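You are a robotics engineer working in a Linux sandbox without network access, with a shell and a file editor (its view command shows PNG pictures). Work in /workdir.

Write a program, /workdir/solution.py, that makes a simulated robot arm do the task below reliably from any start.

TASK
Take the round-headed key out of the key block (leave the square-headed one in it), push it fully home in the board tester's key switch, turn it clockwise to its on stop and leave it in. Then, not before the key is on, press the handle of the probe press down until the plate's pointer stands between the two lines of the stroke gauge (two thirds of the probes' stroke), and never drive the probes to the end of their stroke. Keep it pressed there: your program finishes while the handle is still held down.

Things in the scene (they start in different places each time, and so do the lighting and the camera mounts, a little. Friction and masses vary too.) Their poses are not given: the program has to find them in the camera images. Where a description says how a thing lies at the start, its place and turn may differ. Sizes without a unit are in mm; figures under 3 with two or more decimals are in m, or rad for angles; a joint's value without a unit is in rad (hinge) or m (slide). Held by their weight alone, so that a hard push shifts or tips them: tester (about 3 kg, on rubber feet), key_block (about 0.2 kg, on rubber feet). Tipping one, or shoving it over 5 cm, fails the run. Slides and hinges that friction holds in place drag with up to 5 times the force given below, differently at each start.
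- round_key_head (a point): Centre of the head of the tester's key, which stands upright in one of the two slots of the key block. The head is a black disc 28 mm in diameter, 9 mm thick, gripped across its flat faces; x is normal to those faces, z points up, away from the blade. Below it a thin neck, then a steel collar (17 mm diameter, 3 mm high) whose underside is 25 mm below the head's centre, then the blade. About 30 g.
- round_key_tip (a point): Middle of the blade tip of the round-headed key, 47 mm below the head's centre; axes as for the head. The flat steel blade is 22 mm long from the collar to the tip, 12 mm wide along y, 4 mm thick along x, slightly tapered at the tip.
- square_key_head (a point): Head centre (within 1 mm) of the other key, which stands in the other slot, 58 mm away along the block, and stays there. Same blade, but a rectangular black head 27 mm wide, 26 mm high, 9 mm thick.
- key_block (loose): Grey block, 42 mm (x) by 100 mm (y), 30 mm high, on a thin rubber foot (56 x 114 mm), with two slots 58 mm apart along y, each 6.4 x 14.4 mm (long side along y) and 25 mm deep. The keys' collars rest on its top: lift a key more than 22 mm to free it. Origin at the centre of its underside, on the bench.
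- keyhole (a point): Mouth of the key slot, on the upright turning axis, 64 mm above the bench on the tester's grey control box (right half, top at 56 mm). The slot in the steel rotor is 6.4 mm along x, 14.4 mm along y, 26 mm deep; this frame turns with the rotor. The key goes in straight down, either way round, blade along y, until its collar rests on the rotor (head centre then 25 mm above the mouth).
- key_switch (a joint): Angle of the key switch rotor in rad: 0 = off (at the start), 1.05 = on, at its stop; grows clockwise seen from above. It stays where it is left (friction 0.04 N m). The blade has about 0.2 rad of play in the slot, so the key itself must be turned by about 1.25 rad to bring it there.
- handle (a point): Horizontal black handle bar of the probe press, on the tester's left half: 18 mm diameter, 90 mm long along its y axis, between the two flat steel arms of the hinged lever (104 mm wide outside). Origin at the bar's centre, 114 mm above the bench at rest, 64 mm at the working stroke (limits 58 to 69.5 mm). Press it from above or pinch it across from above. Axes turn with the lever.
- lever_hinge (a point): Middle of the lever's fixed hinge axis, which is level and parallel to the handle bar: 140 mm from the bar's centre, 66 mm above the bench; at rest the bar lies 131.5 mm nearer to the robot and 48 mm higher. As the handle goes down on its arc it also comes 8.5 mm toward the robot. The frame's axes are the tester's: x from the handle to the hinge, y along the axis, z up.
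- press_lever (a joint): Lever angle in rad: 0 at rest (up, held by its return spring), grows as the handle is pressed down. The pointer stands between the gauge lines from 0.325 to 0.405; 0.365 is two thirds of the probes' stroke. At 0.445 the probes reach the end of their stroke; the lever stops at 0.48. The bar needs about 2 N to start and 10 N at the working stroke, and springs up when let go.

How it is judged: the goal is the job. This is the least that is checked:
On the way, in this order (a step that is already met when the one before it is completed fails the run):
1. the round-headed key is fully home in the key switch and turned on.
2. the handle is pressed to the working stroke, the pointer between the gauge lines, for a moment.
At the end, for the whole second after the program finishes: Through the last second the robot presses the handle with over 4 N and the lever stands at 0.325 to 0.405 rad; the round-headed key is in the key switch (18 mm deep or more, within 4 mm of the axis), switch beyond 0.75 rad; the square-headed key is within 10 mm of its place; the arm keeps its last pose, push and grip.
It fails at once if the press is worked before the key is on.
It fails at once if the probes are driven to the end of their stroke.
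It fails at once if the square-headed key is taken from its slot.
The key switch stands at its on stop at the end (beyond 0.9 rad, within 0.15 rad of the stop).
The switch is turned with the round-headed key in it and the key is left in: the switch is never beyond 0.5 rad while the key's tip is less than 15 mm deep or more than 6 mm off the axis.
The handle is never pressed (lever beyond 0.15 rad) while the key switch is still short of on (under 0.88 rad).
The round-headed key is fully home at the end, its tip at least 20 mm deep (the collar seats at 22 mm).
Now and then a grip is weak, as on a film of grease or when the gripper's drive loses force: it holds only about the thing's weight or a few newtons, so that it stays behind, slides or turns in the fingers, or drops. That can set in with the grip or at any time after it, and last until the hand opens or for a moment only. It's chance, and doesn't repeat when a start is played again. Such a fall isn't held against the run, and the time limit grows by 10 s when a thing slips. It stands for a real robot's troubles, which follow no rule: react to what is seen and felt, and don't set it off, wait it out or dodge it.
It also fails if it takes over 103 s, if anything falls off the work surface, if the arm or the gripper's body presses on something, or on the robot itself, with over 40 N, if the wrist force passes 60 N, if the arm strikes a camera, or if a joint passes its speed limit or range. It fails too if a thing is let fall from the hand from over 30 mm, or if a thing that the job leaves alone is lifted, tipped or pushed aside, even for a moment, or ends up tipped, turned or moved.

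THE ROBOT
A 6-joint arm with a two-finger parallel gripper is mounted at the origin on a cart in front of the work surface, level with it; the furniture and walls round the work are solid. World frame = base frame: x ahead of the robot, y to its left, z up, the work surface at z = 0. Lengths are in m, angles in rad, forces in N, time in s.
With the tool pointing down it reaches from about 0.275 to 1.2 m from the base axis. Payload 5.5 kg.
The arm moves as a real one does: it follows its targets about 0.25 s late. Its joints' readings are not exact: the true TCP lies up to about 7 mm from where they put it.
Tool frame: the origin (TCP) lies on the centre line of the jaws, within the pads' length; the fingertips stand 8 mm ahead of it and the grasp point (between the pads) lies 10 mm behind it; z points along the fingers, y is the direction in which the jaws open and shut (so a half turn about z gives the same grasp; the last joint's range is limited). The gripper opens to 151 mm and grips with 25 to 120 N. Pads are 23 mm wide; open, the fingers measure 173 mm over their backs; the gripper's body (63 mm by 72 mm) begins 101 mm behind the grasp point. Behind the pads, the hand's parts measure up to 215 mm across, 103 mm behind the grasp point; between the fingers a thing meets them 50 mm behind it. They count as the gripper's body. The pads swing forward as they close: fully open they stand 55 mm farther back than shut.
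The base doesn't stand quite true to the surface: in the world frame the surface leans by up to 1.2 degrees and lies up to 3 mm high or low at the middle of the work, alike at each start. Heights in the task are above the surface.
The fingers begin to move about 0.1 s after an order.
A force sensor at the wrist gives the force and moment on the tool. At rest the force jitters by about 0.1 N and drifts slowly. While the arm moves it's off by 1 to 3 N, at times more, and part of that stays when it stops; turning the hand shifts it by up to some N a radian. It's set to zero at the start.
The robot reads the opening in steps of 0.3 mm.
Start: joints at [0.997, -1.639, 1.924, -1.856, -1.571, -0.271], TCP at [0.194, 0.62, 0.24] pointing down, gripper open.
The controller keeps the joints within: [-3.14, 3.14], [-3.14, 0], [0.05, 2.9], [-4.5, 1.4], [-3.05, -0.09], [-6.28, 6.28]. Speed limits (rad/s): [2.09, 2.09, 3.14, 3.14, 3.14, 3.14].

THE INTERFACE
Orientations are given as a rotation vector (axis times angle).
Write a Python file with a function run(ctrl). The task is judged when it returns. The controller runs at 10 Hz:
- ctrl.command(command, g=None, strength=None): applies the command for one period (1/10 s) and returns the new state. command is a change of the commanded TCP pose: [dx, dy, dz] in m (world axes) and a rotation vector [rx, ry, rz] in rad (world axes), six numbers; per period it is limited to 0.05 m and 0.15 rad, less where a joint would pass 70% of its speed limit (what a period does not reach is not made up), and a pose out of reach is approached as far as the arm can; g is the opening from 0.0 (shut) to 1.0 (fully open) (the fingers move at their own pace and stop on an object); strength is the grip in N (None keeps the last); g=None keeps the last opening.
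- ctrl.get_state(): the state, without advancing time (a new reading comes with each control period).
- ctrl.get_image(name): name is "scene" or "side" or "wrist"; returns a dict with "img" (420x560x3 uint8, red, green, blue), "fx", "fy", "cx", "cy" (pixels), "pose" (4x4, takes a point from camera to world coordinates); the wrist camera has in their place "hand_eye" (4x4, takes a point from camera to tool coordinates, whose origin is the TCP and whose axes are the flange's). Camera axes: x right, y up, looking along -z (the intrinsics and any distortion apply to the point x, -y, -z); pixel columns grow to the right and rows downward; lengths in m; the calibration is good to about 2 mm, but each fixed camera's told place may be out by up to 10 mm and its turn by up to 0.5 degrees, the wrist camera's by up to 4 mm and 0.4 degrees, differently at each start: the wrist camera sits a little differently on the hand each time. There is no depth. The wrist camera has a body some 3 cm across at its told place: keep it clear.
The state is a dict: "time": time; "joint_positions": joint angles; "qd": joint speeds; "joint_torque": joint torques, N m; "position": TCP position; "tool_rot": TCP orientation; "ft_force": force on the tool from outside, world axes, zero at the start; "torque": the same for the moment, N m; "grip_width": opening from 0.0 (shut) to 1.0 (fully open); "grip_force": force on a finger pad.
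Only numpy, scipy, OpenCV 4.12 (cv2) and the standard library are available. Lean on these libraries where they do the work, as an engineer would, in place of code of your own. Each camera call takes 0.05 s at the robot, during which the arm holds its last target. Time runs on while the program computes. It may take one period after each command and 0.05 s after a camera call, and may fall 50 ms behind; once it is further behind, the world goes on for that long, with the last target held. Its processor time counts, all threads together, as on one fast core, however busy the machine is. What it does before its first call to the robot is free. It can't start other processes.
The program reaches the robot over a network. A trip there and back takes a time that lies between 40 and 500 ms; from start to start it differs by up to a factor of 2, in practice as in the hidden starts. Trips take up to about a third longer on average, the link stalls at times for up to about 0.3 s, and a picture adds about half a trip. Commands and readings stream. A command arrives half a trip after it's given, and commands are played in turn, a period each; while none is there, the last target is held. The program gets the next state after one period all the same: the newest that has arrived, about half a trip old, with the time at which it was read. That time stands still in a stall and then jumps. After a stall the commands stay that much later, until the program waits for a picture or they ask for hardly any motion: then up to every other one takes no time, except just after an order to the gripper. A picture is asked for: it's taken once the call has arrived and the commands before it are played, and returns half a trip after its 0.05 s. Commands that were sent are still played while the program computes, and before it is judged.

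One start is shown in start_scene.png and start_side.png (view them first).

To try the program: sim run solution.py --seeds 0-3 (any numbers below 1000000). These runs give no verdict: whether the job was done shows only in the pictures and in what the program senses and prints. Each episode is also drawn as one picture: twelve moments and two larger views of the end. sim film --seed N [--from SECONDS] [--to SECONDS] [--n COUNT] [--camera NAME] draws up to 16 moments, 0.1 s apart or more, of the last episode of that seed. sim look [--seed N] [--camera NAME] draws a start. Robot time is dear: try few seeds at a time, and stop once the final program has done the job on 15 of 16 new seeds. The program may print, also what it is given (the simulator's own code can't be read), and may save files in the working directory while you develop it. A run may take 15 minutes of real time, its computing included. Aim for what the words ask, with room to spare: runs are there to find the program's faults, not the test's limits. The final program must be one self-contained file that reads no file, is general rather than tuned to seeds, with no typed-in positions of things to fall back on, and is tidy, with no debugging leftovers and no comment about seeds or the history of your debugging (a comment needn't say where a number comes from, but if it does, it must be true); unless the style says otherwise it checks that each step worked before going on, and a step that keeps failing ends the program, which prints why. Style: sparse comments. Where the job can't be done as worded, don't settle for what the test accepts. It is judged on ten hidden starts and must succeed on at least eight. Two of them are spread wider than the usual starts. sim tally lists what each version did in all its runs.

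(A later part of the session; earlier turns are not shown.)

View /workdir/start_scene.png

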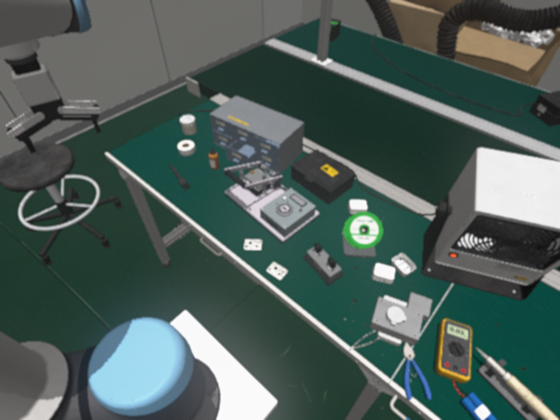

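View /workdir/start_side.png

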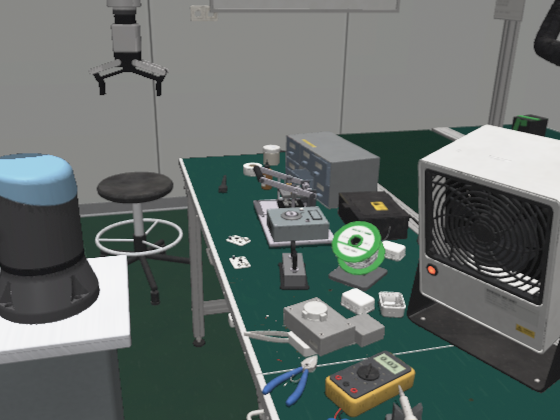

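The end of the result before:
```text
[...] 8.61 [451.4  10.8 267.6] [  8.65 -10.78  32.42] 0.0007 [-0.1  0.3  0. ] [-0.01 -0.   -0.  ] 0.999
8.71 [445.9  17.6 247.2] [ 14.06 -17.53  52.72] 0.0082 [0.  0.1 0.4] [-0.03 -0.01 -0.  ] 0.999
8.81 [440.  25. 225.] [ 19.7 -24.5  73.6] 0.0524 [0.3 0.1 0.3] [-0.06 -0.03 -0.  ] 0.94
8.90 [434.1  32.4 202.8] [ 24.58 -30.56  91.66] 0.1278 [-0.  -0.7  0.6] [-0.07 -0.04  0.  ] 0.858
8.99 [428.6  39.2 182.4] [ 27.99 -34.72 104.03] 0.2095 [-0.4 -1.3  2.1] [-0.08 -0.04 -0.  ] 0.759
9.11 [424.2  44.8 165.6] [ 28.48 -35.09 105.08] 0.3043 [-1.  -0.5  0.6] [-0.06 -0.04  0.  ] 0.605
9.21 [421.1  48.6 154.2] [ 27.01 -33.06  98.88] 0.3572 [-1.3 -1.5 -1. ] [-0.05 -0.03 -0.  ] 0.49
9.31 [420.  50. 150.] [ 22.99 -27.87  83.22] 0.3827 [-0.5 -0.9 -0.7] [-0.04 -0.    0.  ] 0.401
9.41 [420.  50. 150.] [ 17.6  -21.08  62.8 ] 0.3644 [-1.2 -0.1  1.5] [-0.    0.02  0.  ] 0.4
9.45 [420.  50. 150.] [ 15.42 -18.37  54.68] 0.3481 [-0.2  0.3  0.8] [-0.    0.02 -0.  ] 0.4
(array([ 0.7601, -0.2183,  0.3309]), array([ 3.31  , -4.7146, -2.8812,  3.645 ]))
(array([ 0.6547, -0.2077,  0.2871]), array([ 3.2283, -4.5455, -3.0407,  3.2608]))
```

```bash
cd /workdir; cat > vis.py <<'E'
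"""Key the board tester on, then hold its probe press at the working stroke."""
import cv2
import numpy as np
from scipy.ndimage import gaussian_filter1d
from scipy.optimize import least_squares
from scipy.spatial.transform import Rotation as Rot

MM = 1e-3
UP = np.array([0.0, 0.0, 1.0])

# Tester frame: origin on the bench under the keyhole, x from handle to hinge.
PANEL_Z = 56 * MM
MOUTH = np.array([0, 0, 64]) * MM
HINGE = np.array([74.5, 154, 66]) * MM
# Block frame: origin at the centre of its underside.
BLOCK_TOP = 30 * MM
SLOT_Y = 29 * MM
HEAD_Z = 55 * MM


class Failure(Exception):
    pass


def frame(p, rot=Rot.identity()):
    T = np.eye(4)
    T[:3, :3], T[:3, 3] = rot.as_matrix(), p
    return T


def twist(x):
    T = np.eye(4)
    T[:3, :3], T[:3, 3] = cv2.Rodrigues(np.asarray(x[3:], float))[0], x[:3]
    return T


def apply(T, p):
    return np.asarray(p) @ T[:3, :3].T + T[:3, 3]


def about(axis, angle):
    return frame(np.zeros(3), Rot.from_euler(axis, angle))


def yaw_of(T):
    return np.arctan2(T[1, 0], T[0, 0])


def down(yaw, lean=0.0):
    """Tool pointing down, camera side towards `yaw`."""
    return about("z", yaw) @ about("x", np.pi) @ about("y", -lean)


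def placed(p, turn):
    T = turn.copy()
    T[:3, 3] = p
    return T


# ---------------------------------------------------------------- vision

class View:
    """A wrist picture. `mount` corrects the told hand-eye pose, in tool axes."""

    def __init__(self, shot, tool):
        self.rgb = shot["img"].astype(np.float32)
        self.focal = np.array([shot["fx"], -shot["fy"]])
        self.centre = np.array([shot["cx"], shot["cy"]])
        self.hand_eye, self.tool = shot["hand_eye"], tool

    def camera(self, mount):
        return self.tool @ twist(mount) @ self.hand_eye

    def project(self, camera, points):
        q = (points - camera[:3, 3]) @ camera[:3, :3]
        return self.centre + self.focal * q[..., :2] / -q[..., 2:]

    def sample(self, uv, mode=cv2.INTER_LINEAR):
        return cv2.remap(self.rgb, uv.astype(np.float32), None, mode)

    def sees(self, uv, margin=4):
        size = np.array(self.rgb.shape[1::-1])
        return np.all((uv > margin) & (uv < size - margin), axis=-1)


def ramp(x, zero, one):
    return np.clip((x - zero) / (one - zero), 0, 1).astype(np.float32)


def greenness(rgb):
    return ramp(rgb[..., 0] / (rgb[..., 1] + 1), 0.6, 0.4)


def blackness(rgb):
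    return ramp(rgb[..., 1], 70, 50) * (1 - greenness(rgb))


def greyness(rgb):
    return ramp(rgb.min(axis=-1), 55, 75)


class Plan:
    """Top view of what a picture shows at a given height, for template search."""
    CELL = 2 * MM

    def __init__(self, view, mount):
        self.view, self.camera = view, view.camera(mount)
        x, y = np.meshgrid(*[np.arange(-0.36, 0.36, self.CELL)] * 2)
        self.xy = np.dstack([x, y]) + view.tool[:2, 3]
        rows, cols = np.nonzero(view.sees(self.pixels(0.03)))
        self.xy = self.xy[rows.min():rows.max(), cols.min():cols.max()]

    def pixels(self, z):
        return self.view.project(self.camera, np.dstack([self.xy, np.full(self.xy.shape[:2], z)]))

    def at(self, z):
        return self.view.sample(self.pixels(z))

    def search(self, layers, reach, yaws):
        """Best pose for layers of (map, [(weight, region(x, y) in mm), ...])."""
        n = int(reach / self.CELL)
        gx, gy = np.meshgrid(*[np.arange(-n, n + 1) * self.CELL / MM] * 2)
        best = (-np.inf, None)
        for yaw in yaws:
            x, y = gx * np.cos(yaw) + gy * np.sin(yaw), gy * np.cos(yaw) - gx * np.sin(yaw)
            score = 0
            for image, parts in layers:
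                masks = [(weight, region(x, y)) for weight, region in parts]
                kernel = sum(weight * mask / mask.sum() for weight, mask in masks)
                score = score + cv2.filter2D(image, -1, kernel.astype(np.float32),
                                             borderType=cv2.BORDER_CONSTANT)
            _, top, _, (col, row) = cv2.minMaxLoc(score)
            if top > best[0]:
                best = (top, placed([*self.xy[row, col], 0], about("z", yaw)))
        return best


def in_box(x, y, half_x, half_y):
    return (abs(x) <= half_x) & (abs(y) <= half_y)


def spot_tester(view, mount):
    """Find the control panel by its black display frame and button."""
    plan = Plan(view, mount)
    rgb = plan.at(PANEL_Z)
    light = rgb.max(axis=-1)
    around = cv2.morphologyEx(light, cv2.MORPH_CLOSE, np.ones((7, 7)))
    marks = ramp(light / (around + 1), 0.85, 0.55)
    layers = [
        (marks, [(0.7, lambda x, y: in_box(x - 58, y, 12, 29) & ~in_box(x - 58, y, 9, 25.5)),
                 (0.3, lambda x, y: np.hypot(x - 32, y + 34) < 4),
                 (-0.5, lambda x, y: in_box(x - 58, y, 6, 22)),
                 (-0.5, lambda x, y: in_box(x, y, 42, 48))]),
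        (1 - greyness(rgb), [(-1, lambda x, y: in_box(x, y, 42, 48))])]
    return plan.search(layers, 80 * MM, np.radians(np.arange(-60, 61, 5)))


def spot_block(view, mount):
    """Find two black heads over a grey top with bare mat around it."""
    plan = Plan(view, mount)
    layers = [
        (blackness(plan.at(HEAD_Z + 5 * MM)),
         [(0.5, lambda x, y: in_box(x, abs(y) - 29, 4, 12)),
          (-0.25, lambda x, y: in_box(x, y, 6, 8))]),
        (greyness(plan.at(BLOCK_TOP)),
         [(0.5, lambda x, y: in_box(x, y, 20, 49) & ~in_box(x, abs(y) - 29, 8, 16)),
          (-0.25, lambda x, y: in_box(x, y, 32, 61) & ~in_box(x, y, 25, 54))]),
        (1 - greenness(plan.at(0.0)),
         [(-0.25, lambda x, y: in_box(x, y, 42, 71) & ~in_box(x, y, 34, 63))])]
    return plan.search(layers, 84 * MM, np.radians(np.arange(-90, 90, 6)))


# An edge set has rows of: point (3), tangent (3), kind. Seen in the picture,
# a DARK edge is dark inside its outline, a LIGHT edge light inside.
DARK, EITHER, LIGHT = 1, 0, -1


def outline(corners, kind, spacing=3 * MM):
    """Edge samples along a closed path that runs anticlockwise as seen."""
    ends = np.vstack([corners, corners[:1]])
    sides = np.diff(ends, axis=0)
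    lengths = np.linalg.norm(sides, axis=1)
    marks = np.r_[0, np.cumsum(lengths)]
    s = np.arange(spacing / 2, marks[-1], spacing)
    i = np.searchsorted(marks, s) - 1
    tangents = sides[i] / lengths[i, None]
    points = ends[i] + tangents * (s - marks[i])[:, None]
    return np.c_[points, tangents, np.full(len(s), kind)]


def rectangle(x, y, z, half_x, half_y):
    return np.array([(x + i * half_x, y + j * half_y, z)
                     for i, j in ((-1, -1), (1, -1), (1, 1), (-1, 1))]) * MM


def circle(x, y, z, radius):
    a = np.linspace(0, 2 * np.pi, 36, endpoint=False)
    return np.c_[x + radius * np.cos(a), y + radius * np.sin(a), np.full(36, z)] * MM


def hull(view, camera, vertices):
    uv = view.project(camera, vertices).astype(np.float32)
    return vertices[cv2.convexHull(uv, clockwise=True, returnPoints=False).ravel()]


def head(section):
    """Vertices of a key head, 9 mm thick along x, from its face's outline."""
    return np.vstack([np.c_[np.full(len(section), x), section[:, :2]] for x in (-4.5 * MM, 4.5 * MM)])


ROUND_HEAD = head(circle(0, 0, 0, 14))
SQUARE_HEAD = head(rectangle(0, 0, 0, 13.5, 13))
PANEL_EDGES = np.vstack([
    outline(rectangle(58, 0, 57, 12, 29), DARK),
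    outline(rectangle(58, 0, 58, 9.1, 25.2), LIGHT),
    outline(circle(32, -34, 59.5, 4), DARK, 2 * MM),
    outline(circle(0, 0, 57.5, 25.4), DARK, 4 * MM),
    outline(rectangle(14, 0, 56, 65, 54), EITHER, 6 * MM)])


def panel_edges(view, camera):
    return PANEL_EDGES


def block_edges(view, camera):
    """Edges of the block with its round key on the +y side."""
    parts = [outline(rectangle(0, 0, 30, 21, 50), LIGHT)]
    for shape, y in ((ROUND_HEAD, SLOT_Y), (SQUARE_HEAD, -SLOT_Y)):
        parts.append(outline(hull(view, camera, shape + [0, y, HEAD_Z]), DARK, 2 * MM))
    return np.vstack(parts)


def find_edges(view, camera, edges, reach):
    """Look across each edge for the picture's; gives points, pixels, normals, share found."""
    points, kind = edges[:, :3], edges[:, 6:]
    uv = view.project(camera, points)
    along = view.project(camera, points + 0.1 * MM * edges[:, 3:6]) - uv
    normal = np.c_[-along[:, 1], along[:, 0]] / np.linalg.norm(along, axis=1, keepdims=True)
    s = np.arange(-reach - 1.5, reach + 1.6, 0.25)
    rgb = view.sample(uv[:, None] + s[:, None] * normal[:, None], cv2.INTER_CUBIC)
    slope = 4 * gaussian_filter1d(rgb.mean(axis=2), 2, axis=1, order=1)
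    slope = np.where(kind == EITHER, abs(slope), kind * slope)
    inner = slope[:, 6:-6]
    peaks = (inner >= slope[:, 5:-7]) & (inner >= slope[:, 7:-5]) & (inner > 4)
    merit = peaks * np.sqrt(abs(inner)) / (1 + (s[6:-6] / reach) ** 2)
    k, i = 6 + merit.argmax(axis=1), np.arange(len(uv))
    before, top, after = slope[i, k - 1], slope[i, k], slope[i, k + 1]
    offset = s[k] + 0.125 * (before - after) / np.minimum(before - 2 * top + after, -1e-6)
    found = peaks.any(axis=1) & view.sees(uv)
    return points[found], (uv + offset[:, None] * normal)[found], normal[found]


def soften(r, scale):
    return np.sign(r) * np.sqrt(np.log1p((r / scale) ** 2))


def fit(views, model, pose, mount, reaches=(5, 3, 2, 1.5), calibrate=False):
    """Fit a thing's pose to its edges; gives pose, mount and the share of edges matched.

    The arm's reading errors differ from place to place, so the last view is
    trusted and the others may shift by a share of their distance from it.
    """
    apart = [np.linalg.norm(v.tool[:3, 3] - views[-1].tool[:3, 3]) for v in views[:-1]]
    sigma = np.r_[np.full(3, 20 * MM), 0.01, 0.01, 0.3,
                  np.repeat([2.5 * MM, 0.004], 3) if calibrate else [],
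                  np.repeat(0.1 * MM + 0.01 * np.array(apart), 3)]

    def unpack(z):
        x = z * sigma
        moved = pose @ twist(x[:6])
        m = x[6:12] if calibrate else mount
        shifts = np.r_[x[len(x) - 3 * len(apart):], 0, 0, 0].reshape(-1, 3)
        back = np.linalg.inv(moved)
        return moved, m, [back @ placed(d, np.eye(4)) @ v.camera(m) for v, d in zip(views, shifts)]

    def misses(z):
        return [((v.project(c, points) - uv) * normal).sum(axis=1)
                for v, c, (points, uv, normal) in zip(views, unpack(z)[2], found)]

    z = np.zeros(len(sigma))
    for reach in reaches:
        edges = [model(v, c) for v, c in zip(views, unpack(z)[2])]
        found = [find_edges(v, c, e, reach) for v, c, e in zip(views, unpack(z)[2], edges)]
        z = least_squares(lambda z: np.r_[soften(np.concatenate(misses(z)), reach / 4), z],
                          z, method="lm", ftol=1e-3, max_nfev=8 * len(z)).x
    matched = np.sum(abs(misses(z)[-1]) < 0.7) / len(edges[-1])
    return *unpack(z)[:2], matched


def squareness(view, camera, y):
    """How black the picture is where only a square head would stand."""
    masks = []
    for shape in (SQUARE_HEAD, ROUND_HEAD):
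        uv = view.project(camera, hull(view, camera, shape + [0, y, HEAD_Z]))
        mask = np.zeros(view.rgb.shape[:2], np.uint8)
        masks.append(cv2.fillConvexPoly(mask, np.round(uv * 16).astype(np.int32), 1, shift=4))
    corners = cv2.erode(masks[0], np.ones((3, 3))) > masks[1]
    return blackness(view.rgb[corners]).mean()
E
cat > dbg.py <<'E'
import pickle,time,cv2,numpy as np
np.set_printoptions(precision=4,suppress=True,linewidth=170)
def tool(s):
    from scipy.spatial.transform import Rotation as Rot
    T=np.eye(4); T[:3,:3]=Rot.from_rotvec(s['tool_rot']).as_matrix(); T[:3,3]=s['position']; return T
def draw(v,cam,E,W=200,S=800):
    uv=v.project(cam,E[:,:3]); c=np.round(uv.mean(0)).astype(int)
    im=cv2.getRectSubPix(v.rgb[...,::-1].copy(),(W,W),(c[0]+.5,c[1]+.5)); im=(255*(im/255)**.8).astype('u1')
    im=cv2.resize(im,(S,S),interpolation=cv2.INTER_CUBIC)
    for p in uv: cv2.circle(im,tuple(np.round((((p-c+W/2-.5))*S/W-.5)*16).astype(int)),20,(0,0,255),-1,cv2.LINE_AA,4)
    return im
def sheet(im,n):
    im=list(im)
    while len(im)%n: im.append(im[0]*0)
    cv2.imwrite('m.png',np.vstack([np.hstack(im[i:i+n]) for i in range(0,len(im),n)]))
E
cat > t1.py <<'E'
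from vis import *; from dbg import *
cv2.setNumThreads(1)
sh=pickle.load(open('d/p1.pkl','rb'))[0]
V={i:View(c,tool(c['s'])) for i,c in enumerate(sh) if 'hand_eye' in c}
m=np.zeros(6)
for i in (2,3,4,13,15):
    for f in (spot_tester,spot_block):
        t=time.process_time(); s,T=f(V[i],m); print(i,f.__name__,round(s,2),T[:2,3],yaw_of(T),time.process_time()-t)
T=spot_tester(V[2],m)[1]; t=time.process_time()
T,_,q=fit([V[2]],panel_edges,T,m);print(T[:3,3],q,time.process_time()-t)
T,_,q=fit([V[2],V[9]],panel_edges,T,m);print(T[:3,3],q,time.process_time()-t)
T,m,q=fit([V[2],V[9],V[15]],panel_edges,T,m,(7,4,2,1.5),True);print(T,m,q,time.process_time()-t)
ims=[draw(V[i],np.linalg.inv(T)@V[i].camera(m),PANEL_EDGES,220,550) for i in (9,15)]
B0=spot_block(V[3],m)[1]; B0[2,3]=T[2,3]
for flip in (0,np.pi):
    B=B0@about('z',flip)
    for vs in ([3],[3,8],[3,8,7],[3,8,5]):
        B,_,q=fit([V[i] for i in vs],block_edges,B,m); c=np.linalg.inv(B)@V[vs[-1]].camera(m)
        print(vs,B[:3,3],B[:3,2],yaw_of(B),q,[squareness(V[vs[-1]],c,y) for y in (SLOT_Y,-SLOT_Y)])
        if len(vs)>1: ims.append(draw(V[vs[-1]],c,block_edges(V[vs[-1]],c),200,550))
sheet(ims,3)
E
OMP_NUM_THREADS=1 python3 t1.py
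```

View /workdir/m.png

```text
2 spot_tester 0.8 [0.44   0.2101] -0.17453292519943292 1.0442596050000001
2 spot_block 0.82 [0.436  0.0521] 0.1047197551196598 1.787983943
3 spot_tester 0.34 [ 0.77   -0.2679] 0.4363323129985824 0.9178084219999998
3 spot_block 0.84 [0.438  0.0501] 0.1047197551196598 1.6685901640000003
4 spot_tester 0.25 [ 0.508 -0.122] -0.4363323129985824 0.7884924880000002
4 spot_block 0.82 [0.438 0.05 ] 0.1047197551196598 1.2075305740000006
13 spot_tester 0.45 [0.47  0.356] -0.08726646259971647 0.8057018439999997
13 spot_block 0.54 [0.418 0.164] 1.0471975511965976 1.3436588269999987
15 spot_tester 0.68 [0.436  0.2141] -0.17453292519943292 0.7057583479999998
15 spot_block 0.72 [0.436  0.0561] 0.1047197551196598 1.3161111240000007
[0.4402 0.2153 0.0085] 0.9742489270386266 0.034756452999999965
[0.441  0.2162 0.0081] 0.8540772532188842 0.08664782500000001
[[ 0.9809  0.1942 -0.0116  0.4404]
 [-0.1943  0.9809 -0.0076  0.2175]
 [ 0.0099  0.0097  0.9999  0.0079]
 [ 0.      0.      0.      1.    ]] [ 0.0006 -0.0012 -0.     -0.0033  0.0035 -0.    ] 0.944206008583691 0.23663276999999994
[3] [0.4373 0.0532 0.0098] [-0.0068 -0.029   0.9996] 0.1502231496641626 0.8285714285714286 [np.float32(nan), np.float32(0.0)]
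[3, 8] [0.4381 0.0546 0.0064] [-0.0064 -0.0134  0.9999] 0.15005301096087956 0.3904761904761905 [np.float32(0.34948066), np.float32(0.0)]
[3, 8, 7] [0.4375 0.0544 0.0061] [-0.0075 -0.0082  0.9999] 0.14954398606465374 0.6238095238095238 [np.float32(0.5799999), np.float32(0.0)]
[3, 8, 5] [0.4379 0.053  0.0057] [-0.0139 -0.0128  0.9998] 0.14973005166414738 0.7294685990338164 [np.float32(0.45067567), np.float32(0.0)]
[3] [0.4373 0.0529 0.0082] [-0.0097 -0.0179  0.9998] -2.9917920203906796 0.8142857142857143 [np.float32(0.0), np.float32(nan)]
[3, 8] [0.4379 0.0547 0.0059] [-0.0026 -0.0182  0.9998] -2.992091901393045 0.43333333333333335 [np.float32(0.0), np.float32(0.3932229)]
[3, 8, 7] [0.4373 0.0546 0.0058] [-0.0035 -0.0126  0.9999] -2.9925251160764264 0.6476190476190476 [np.float32(0.0), np.float32(0.515)]
[3, 8, 5] [0.4378 0.0531 0.0058] [-0.0118 -0.0168  0.9998] -2.9920592081442083 0.7004830917874396 [np.float32(0.0), np.float32(0.4287671)]
/workdir/vis.py:298: RuntimeWarning: Mean of empty slice.
  return blackness(view.rgb[corners]).mean()
numpy/_core/_methods.py:144: RuntimeWarning: invalid value encountered in divide
  ret = ret.dtype.type(ret / rcount)
```

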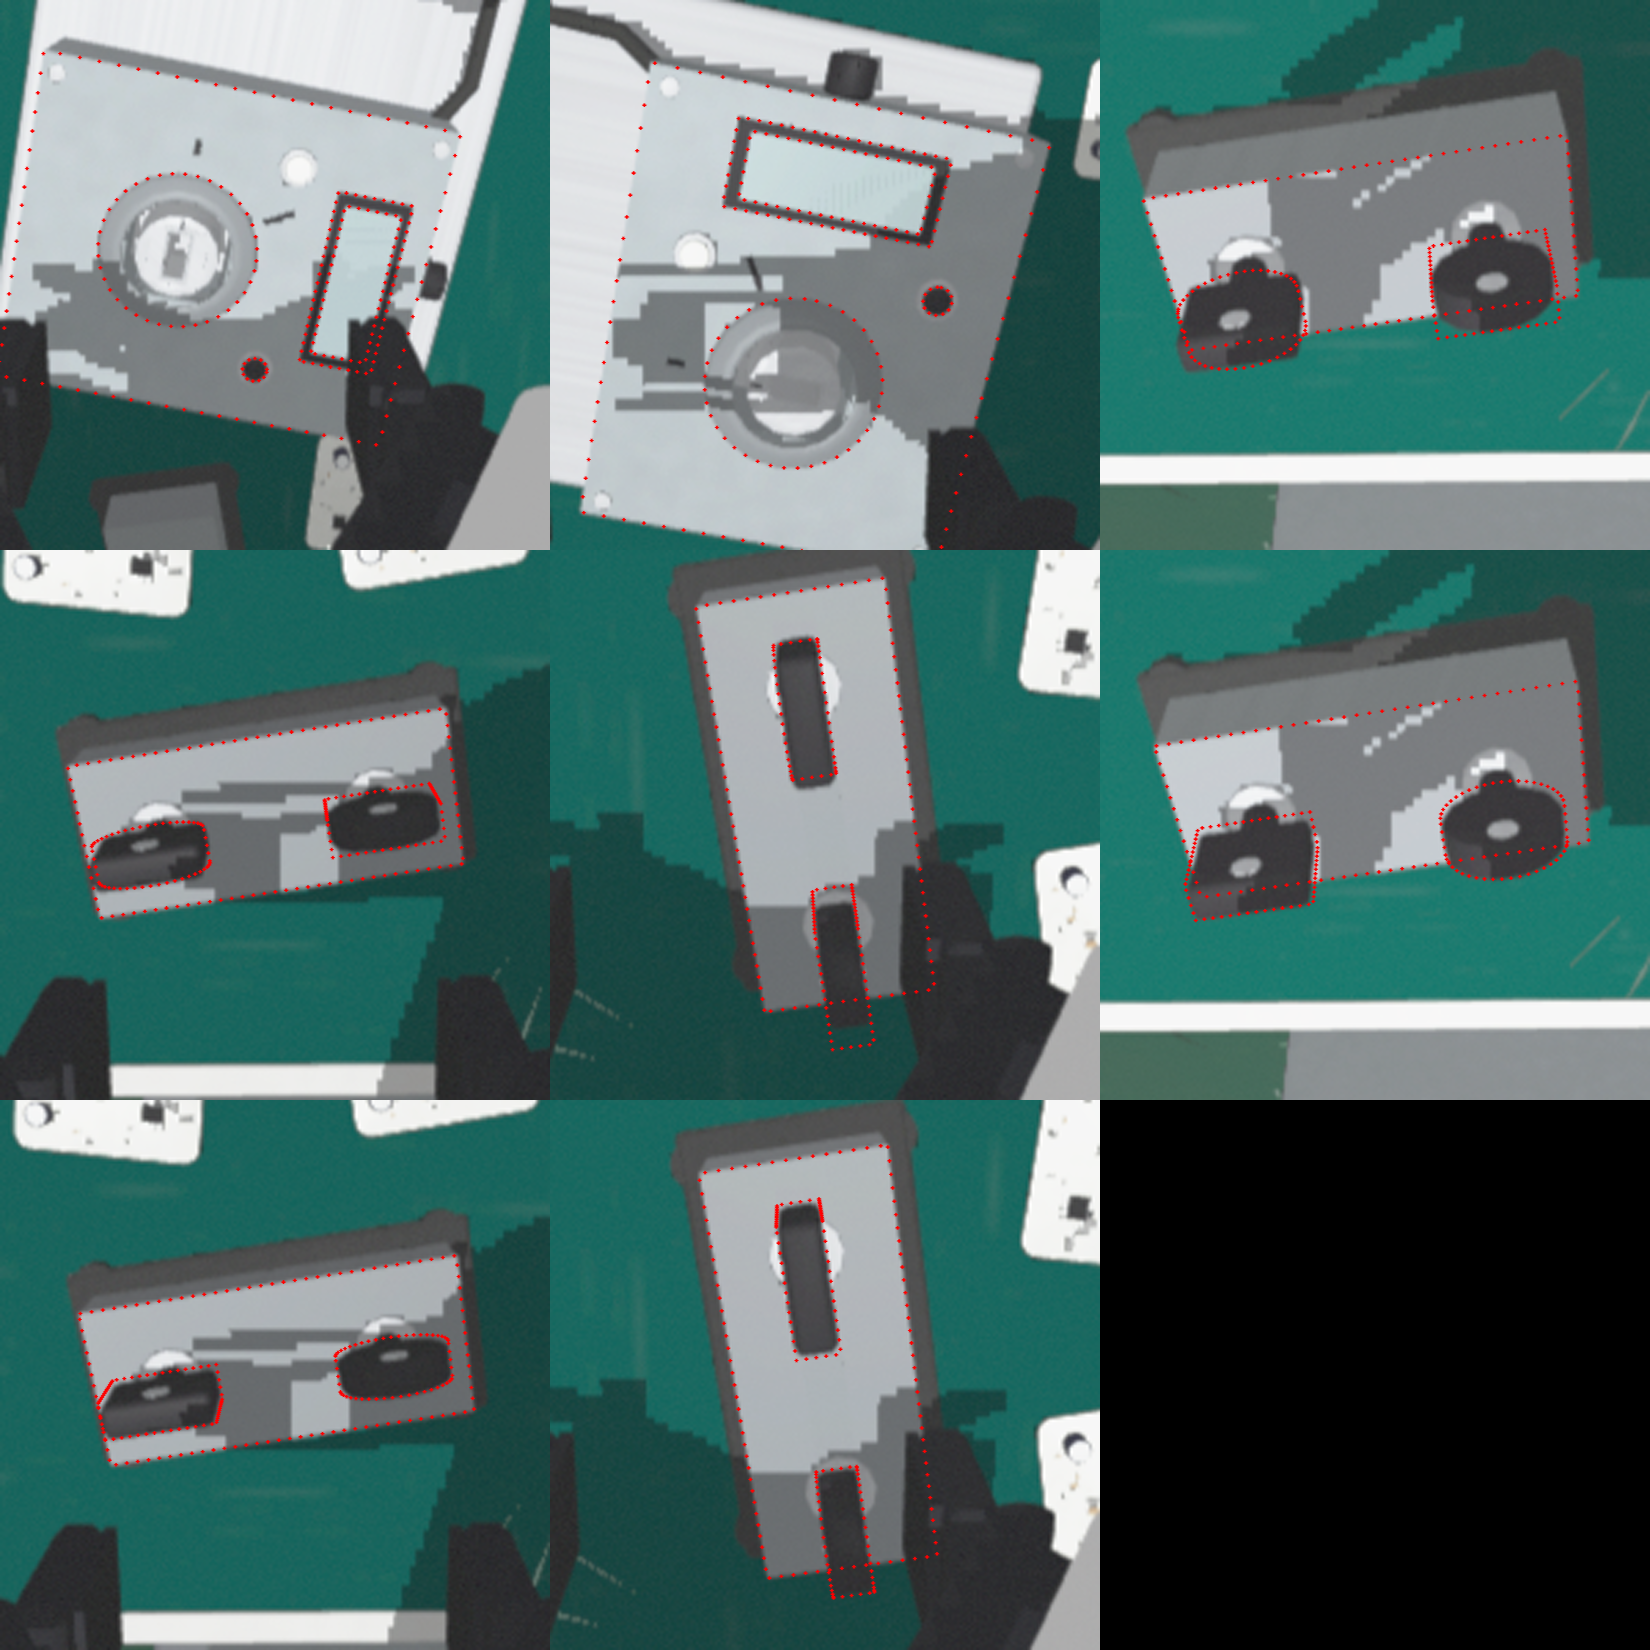

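```bash
cd /workdir; python3 - <<'E'
s=open('vis.py').read()
a=s.index('class Plan:'); b=s.index('# An edge set')
s=s[:a]+'''CELL, CELLS = 2 * MM, 360


def plan(view, mount, z):
    """The picture as a top view of the level z, and the place of each cell."""
    camera = view.camera(mount)
    steps = (np.arange(CELLS) - CELLS / 2) * CELL
    xy = np.dstack(np.meshgrid(steps, steps)) + view.tool[:2, 3]
    return view.sample(view.project(camera, np.dstack([xy, np.full((CELLS, CELLS), z)]))), xy


class Template:
    """Layers of [(weight, region(x, y) in mm), ...], searched over place and yaw."""

    def __init__(self, layers, degrees):
        steps = fft.fftfreq(CELLS, 1 / CELLS) * CELL / MM
        gx, gy = np.meshgrid(steps, steps)
        self.yaws, self.spectra = np.radians(degrees), []
        for yaw in self.yaws:
            x, y = gx * np.cos(yaw) + gy * np.sin(yaw), gy * np.cos(yaw) - gx * np.sin(yaw)
            kernels = [sum(weight * region(x, y) / region(x, y).sum() for weight, region in layer)
                       for layer in layers]
            self.spectra.append(fft.rfft2(np.float32(kernels)).conj())

    def search(self, maps, xy):
        spectrum = fft.rfft2(np.float32(maps))
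        peaks = [cv2.minMaxLoc(fft.irfft2((spectrum * s).sum(axis=0))) for s in self.spectra]
        (_, score, _, (col, row)), yaw = max(zip(peaks, self.yaws), key=lambda p: p[0][1])
        return score, placed([*xy[row, col], 0], about("z", yaw))


def in_box(x, y, half_x, half_y):
    return (abs(x) <= half_x) & (abs(y) <= half_y)


PANEL = Template([
    [(0.7, lambda x, y: in_box(x - 58, y, 12, 29) & ~in_box(x - 58, y, 9, 25.5)),
     (0.3, lambda x, y: np.hypot(x - 32, y + 34) < 4),
     (-0.5, lambda x, y: in_box(x - 58, y, 6, 22)),
     (-0.5, lambda x, y: in_box(x, y, 42, 48))],
    [(-1, lambda x, y: in_box(x, y, 42, 48))]], np.arange(-72, 73, 4))
BLOCK = Template([
    [(0.5, lambda x, y: in_box(x, abs(y) - 29, 4, 12)),
     (-0.25, lambda x, y: in_box(x, y, 6, 8))],
    [(0.5, lambda x, y: in_box(x, y, 20, 49) & ~in_box(x, abs(y) - 29, 8, 16)),
     (-0.25, lambda x, y: in_box(x, y, 32, 61) & ~in_box(x, y, 25, 54))],
    [(-0.25, lambda x, y: in_box(x, y, 42, 71) & ~in_box(x, y, 34, 63))]], np.arange(-90, 90, 4))


def spot_tester(view, mount):
    """Find the control panel by its black display frame and button."""
    rgb, xy = plan(view, mount, PANEL_Z)
    light = rgb[..., 1]
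    around = cv2.morphologyEx(light, cv2.MORPH_CLOSE, np.ones((7, 7)))
    return PANEL.search([ramp(light / (around + 1), 0.85, 0.55), 1 - greyness(rgb)], xy)


def spot_block(view, mount, bench):
    """Find two black heads over a grey top with bare mat around it."""
    (heads, xy), (top, _), (mat, _) = (plan(view, mount, bench + z)
                                       for z in (HEAD_Z + 5 * MM, BLOCK_TOP, 0))
    score, pose = BLOCK.search([blackness(heads), greyness(top), 1 - greenness(mat)], xy)
    pose[2, 3] = bench
    return score, pose


'''+s[b:]
s=s.replace('from scipy.ndimage','from scipy import fft\nfrom scipy.ndimage')
s=s.replace('self.tool @ twist(mount) @ self.hand_eye','self.tool @ self.hand_eye @ twist(mount)').replace(', in tool axes','')
s=s.replace('rgb.min(axis=-1), 55, 75','rgb[..., 0], 55, 75')
s=s.replace('circle(0, 0, 0, 14)','circle(0, 0, 0, 13.7)').replace('13.5, 13))','13.1, 12.6))').replace('(-4.5 * MM, 4.5 * MM)','(-4.2 * MM, 4.2 * MM)')
open('vis.py','w').write(s)
E
cat > arm.py <<'E'


# ---------------------------------------------------------------- motion

FULL_OPENING = 151 * MM


class Arm:
    def __init__(self, ctrl):
        self.ctrl, self.state = ctrl, ctrl.get_state()
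        self.target = self.pose()
        self.grip = {}

    def pose(self):
        return frame(self.state["position"], Rot.from_rotvec(self.state["tool_rot"]))

    def opening(self):
        return self.state["grip_width"] * FULL_OPENING

    def set_grip(self, opening, strength=None):
        """Takes effect with the next step."""
        self.grip = {"g": opening / FULL_OPENING, "strength": strength}

    def step(self, target=None):
        target = self.target if target is None else target
        turn = Rot.from_matrix(target[:3, :3] @ self.target[:3, :3].T).as_rotvec()
        self.state = self.ctrl.command(np.r_[target[:3, 3] - self.target[:3, 3], turn], **self.grip)
        self.target, self.grip = target, {}

    def hold(self, periods):
        for _ in range(periods):
            self.step()

    def path(self, goal, speed=0.4, spin=1.3):
        """Targets along a straight line, eased to the given peak speeds."""
        start = self.target
        shift = goal[:3, 3] - start[:3, 3]
        turn = Rot.from_matrix(goal[:3, :3] @ start[:3, :3].T).as_rotvec()
        n = max(3, int(np.ceil(15 * max(np.linalg.norm(shift) / speed, np.linalg.norm(turn) / spin))),
                int(np.ceil(20 * np.sqrt(np.linalg.norm(shift)))))
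        for t in np.arange(1, n + 1) / n:
            s = t * t * (3 - 2 * t)
            yield placed(start[:3, 3] + s * shift, twist(np.r_[0, 0, 0, s * turn]) @ start)

    def move(self, goal, **pace):
        for target in self.path(goal, **pace):
            self.step(target)

    def at_rest(self):
        return np.abs(self.state["qd"]).max() < 0.005

    def look(self):
        for wait in (5, 2, 4):
            self.hold(wait)
            shot = self.ctrl.get_image("wrist")
            self.state = self.ctrl.get_state()
            if np.abs(self.state["qd"]).max() < 0.02:
                break
        return View(shot, self.pose())
E
cat > rec.py <<'E'


class _Rec:
    def __init__(s,c): s.c=c; s.log=[]; s.shots=[]; s.p=None
    def get_state(s):
        st=s.c.get_state()
        if s.p is None: s.p=st['position'].copy()
        return st
    def command(s,c,**k):
        st=s.c.command(c,**k); s.p=s.p+c[:3]; s.log.append((st,s.p,np.array(c),k)); return st
    def get_image(s,n):
        im=s.c.get_image(n); s.shots.append(dict(im,s=s.c.get_state(),name=n)); return im
_run=run
def run(ctrl):
    import pickle,zlib
    np.set_printoptions(precision=4,suppress=True,linewidth=170)
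    r=_Rec(ctrl)
    try: _run(r)
    finally:
        tag='%04x'%(zlib.crc32(r.shots[0]['hand_eye'].tobytes())&0xffff) if 'hand_eye' in r.shots[0] else 'x'
        pickle.dump((r.shots,r.log),open('/workdir/d/r_%s.pkl'%tag,'wb')); print('saved',tag)
E
cat > e1.py <<'E'

def run(ctrl):
    a=Arm(ctrl); m=np.zeros(6); h=np.pi/2
    def P(*x): print('%.1f'%a.state['time'],*x)
    a.move(placed([.47,.26,.33],down(h))); v0=a.look()
    s,T=spot_tester(v0,m); T,_,q=fit([v0],panel_edges,T,m); P('tester',s,T[:3,3],q)
    c=T@placed([.01,-.025,.17],down(h)); a.move(c); v1=a.look()
    T,_,q=fit([v0,v1],panel_edges,T,m); P(T[:3,3],q)
    c=T@placed([-.01,-.01,.17],down(0)); a.move(c); v2=a.look()
    T,m,q=fit([v0,v1,v2],panel_edges,T,m,(8,4,2,1.5),True); P(T[:3,3],T[:3,2],m,q)
    a.move(placed([.48,-.08,.33],down(0))); v3=a.look()
    s,B=spot_block(v3,m,T[2,3]); B,_,q=fit([v3],block_edges,B,m); P('block',s,B[:3,3],q)
    a.set_grip(.05); a.move(B@placed([0,0,.155],down(0,.3))); v4=a.look()
    r=[fit([v3,v4],block_edges,B@about('z',f),m) for f in (0,np.pi)]
    for b,_,q in r: P(q,[squareness(v4,np.linalg.inv(b)@v4.camera(m),y) for y in (SLOT_Y,-SLOT_Y)])
    i=int(r[1][2]>r[0][2]); B=r[i][0]; yw=h-np.pi*i
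    a.move(B@placed([0,SLOT_Y,.105],down(yw))); v5=a.look()
    B,_,q=fit([v4,v5],block_edges,B,m); P(B[:3,3],B[:3,2],q)
    a.set_grip(.03); G=B@placed([0,SLOT_Y,.051],down(yw)); a.move(G,speed=.08); a.look()
    a.set_grip(0,40); a.hold(10); a.look(); P('grip',a.opening(),a.state['grip_force'],a.state['ft_force'])
    a.move(B@placed([0,SLOT_Y,.105],down(yw)),speed=.06); a.look()
    a.move(B@placed([0,SLOT_Y,.15],down(yw))); a.look()
    tip=.064+.043
    a.move(T@placed([0,0,.15],down(h))); a.look()
    a.move(T@placed([0,0,tip+.012],down(h))); v6=a.look(); ctrl.get_image('side')
    T2,_,q=fit([v1,v6],panel_edges,T,m); P(T2[:3,3]-T[:3,3],q); T=T2
    a.move(T@placed([.007,0,tip+.004],down(h))); a.hold(8); f0=a.state['ft_force']; z=tip+.004
    P('touch')
    while a.state['ft_force'][2]-f0[2]<4 and z>tip-.006:
        z-=.0002; a.step(T@placed([.007,0,z],down(h)))
    a.hold(10); P('z',z-tip,a.state['ft_force']-f0)
    a.move(T@placed([.007,0,tip+.004],down(h))); a.move(T@placed([0,0,tip+.004],down(h))); a.look();z=tip+.004
    f0=a.state['ft_force']; P('insert')
    while a.state['ft_force'][2]-f0[2]<4 and z>tip-.028:
        z-=.0003 if z>tip-.004 or z<tip-.017 else .001; a.step(T@placed([0,0,z],down(h)))
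    a.hold(10); P('z',z-tip,a.state['ft_force']-f0); a.look()
    if z>tip-.018: return
    z+=.0015; a.move(T@placed([0,0,z],down(h))); a.hold(8); t0=a.state['torque']; an=0; P('turn')
    while abs(a.state['torque'][2]-t0[2])<.45 and an<1.4:
        an+=.04 if an<1.1 else .01; a.step(T@placed([0,0,z],down(h-an)))
    a.hold(8); P(an,a.state['torque']-t0); a.look()
    a.set_grip(.04); a.hold(8); a.move(T@placed([0,0,.15],down(h-an))); a.look()
    a.set_grip(0,60); a.move(T@placed([-.057,.154,.155],down(0))); a.look(); P('press')
    a.move(T@placed([-.057,.154,.141],down(0))); a.hold(8)
    for b in np.arange(.141,.081,-.001):
        a.step(T@placed([.0745-np.sqrt(.14**2-(min(b-.017,.114)-.066)**2),.154,b],down(0)))
    a.look(); ctrl.get_image('side'); P(a.state['ft_force'])
E
cat vis.py arm.py e1.py rec.py > x.py; time sim run x.py --seeds 1
```

```text
seed 1: ran (66.63 s, 0.48 s of it while the program computed)
  peaks (forces smoothed over 0.04 s; joint_speed as a share of its limit): {'wrist_N': 22.82, 'joint_speed': 0.43}
  printed:
    2.7 tester 0.679951012134552 [0.536  0.2082 0.0109] 0.944206008583691
    4.8 [0.5365 0.2077 0.0103] 0.9055793991416309
    7.8 [0.54   0.2096 0.0089] [-0.0136 -0.0018  0.9999] [ 0.0014  0.0008  0.0003  0.0025 -0.0047 -0.0015] 0.9785407725321889
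    10.3 block 0.9245625734329224 [0.439  0.0236 0.0076] 0.8543689320388349
    12.4 0.6893203883495146 [np.float32(0.0), np.float32(0.57560974)]
    12.4 0.49029126213592233 [np.float32(0.451087), np.float32(0.0)]
    15.5 [0.4384 0.0268 0.0056] [-0.0226 -0.0103  0.9997] 0.912621359223301
    19.7 grip 0.006425510610079576 41.12798810005188 [-2.8273  1.3754  7.2709]
    27.3 [-0.0014  0.0011  0.0015] 0.7725321888412017
    29.0 touch
    33.0 z -0.0020000000000001683 [-2.9176 -0.1596 14.4144]
    34.7 insert
    42.2 z -0.024599999999999733 [-4.7405 -0.2898 22.7198]
    44.4 turn
    50.8 1.4000000000000006 [-0.7475 -0.2435  0.1883]
    56.4 press
    64.6 [-9.3077 -2.4005  9.763 ]
    saved aa02
seed 1 drawn, picture: /workdir/pics/film_3_1.png
1 run

real	3m16.232s
user	0m0.049s
sys	0m0.020s
```

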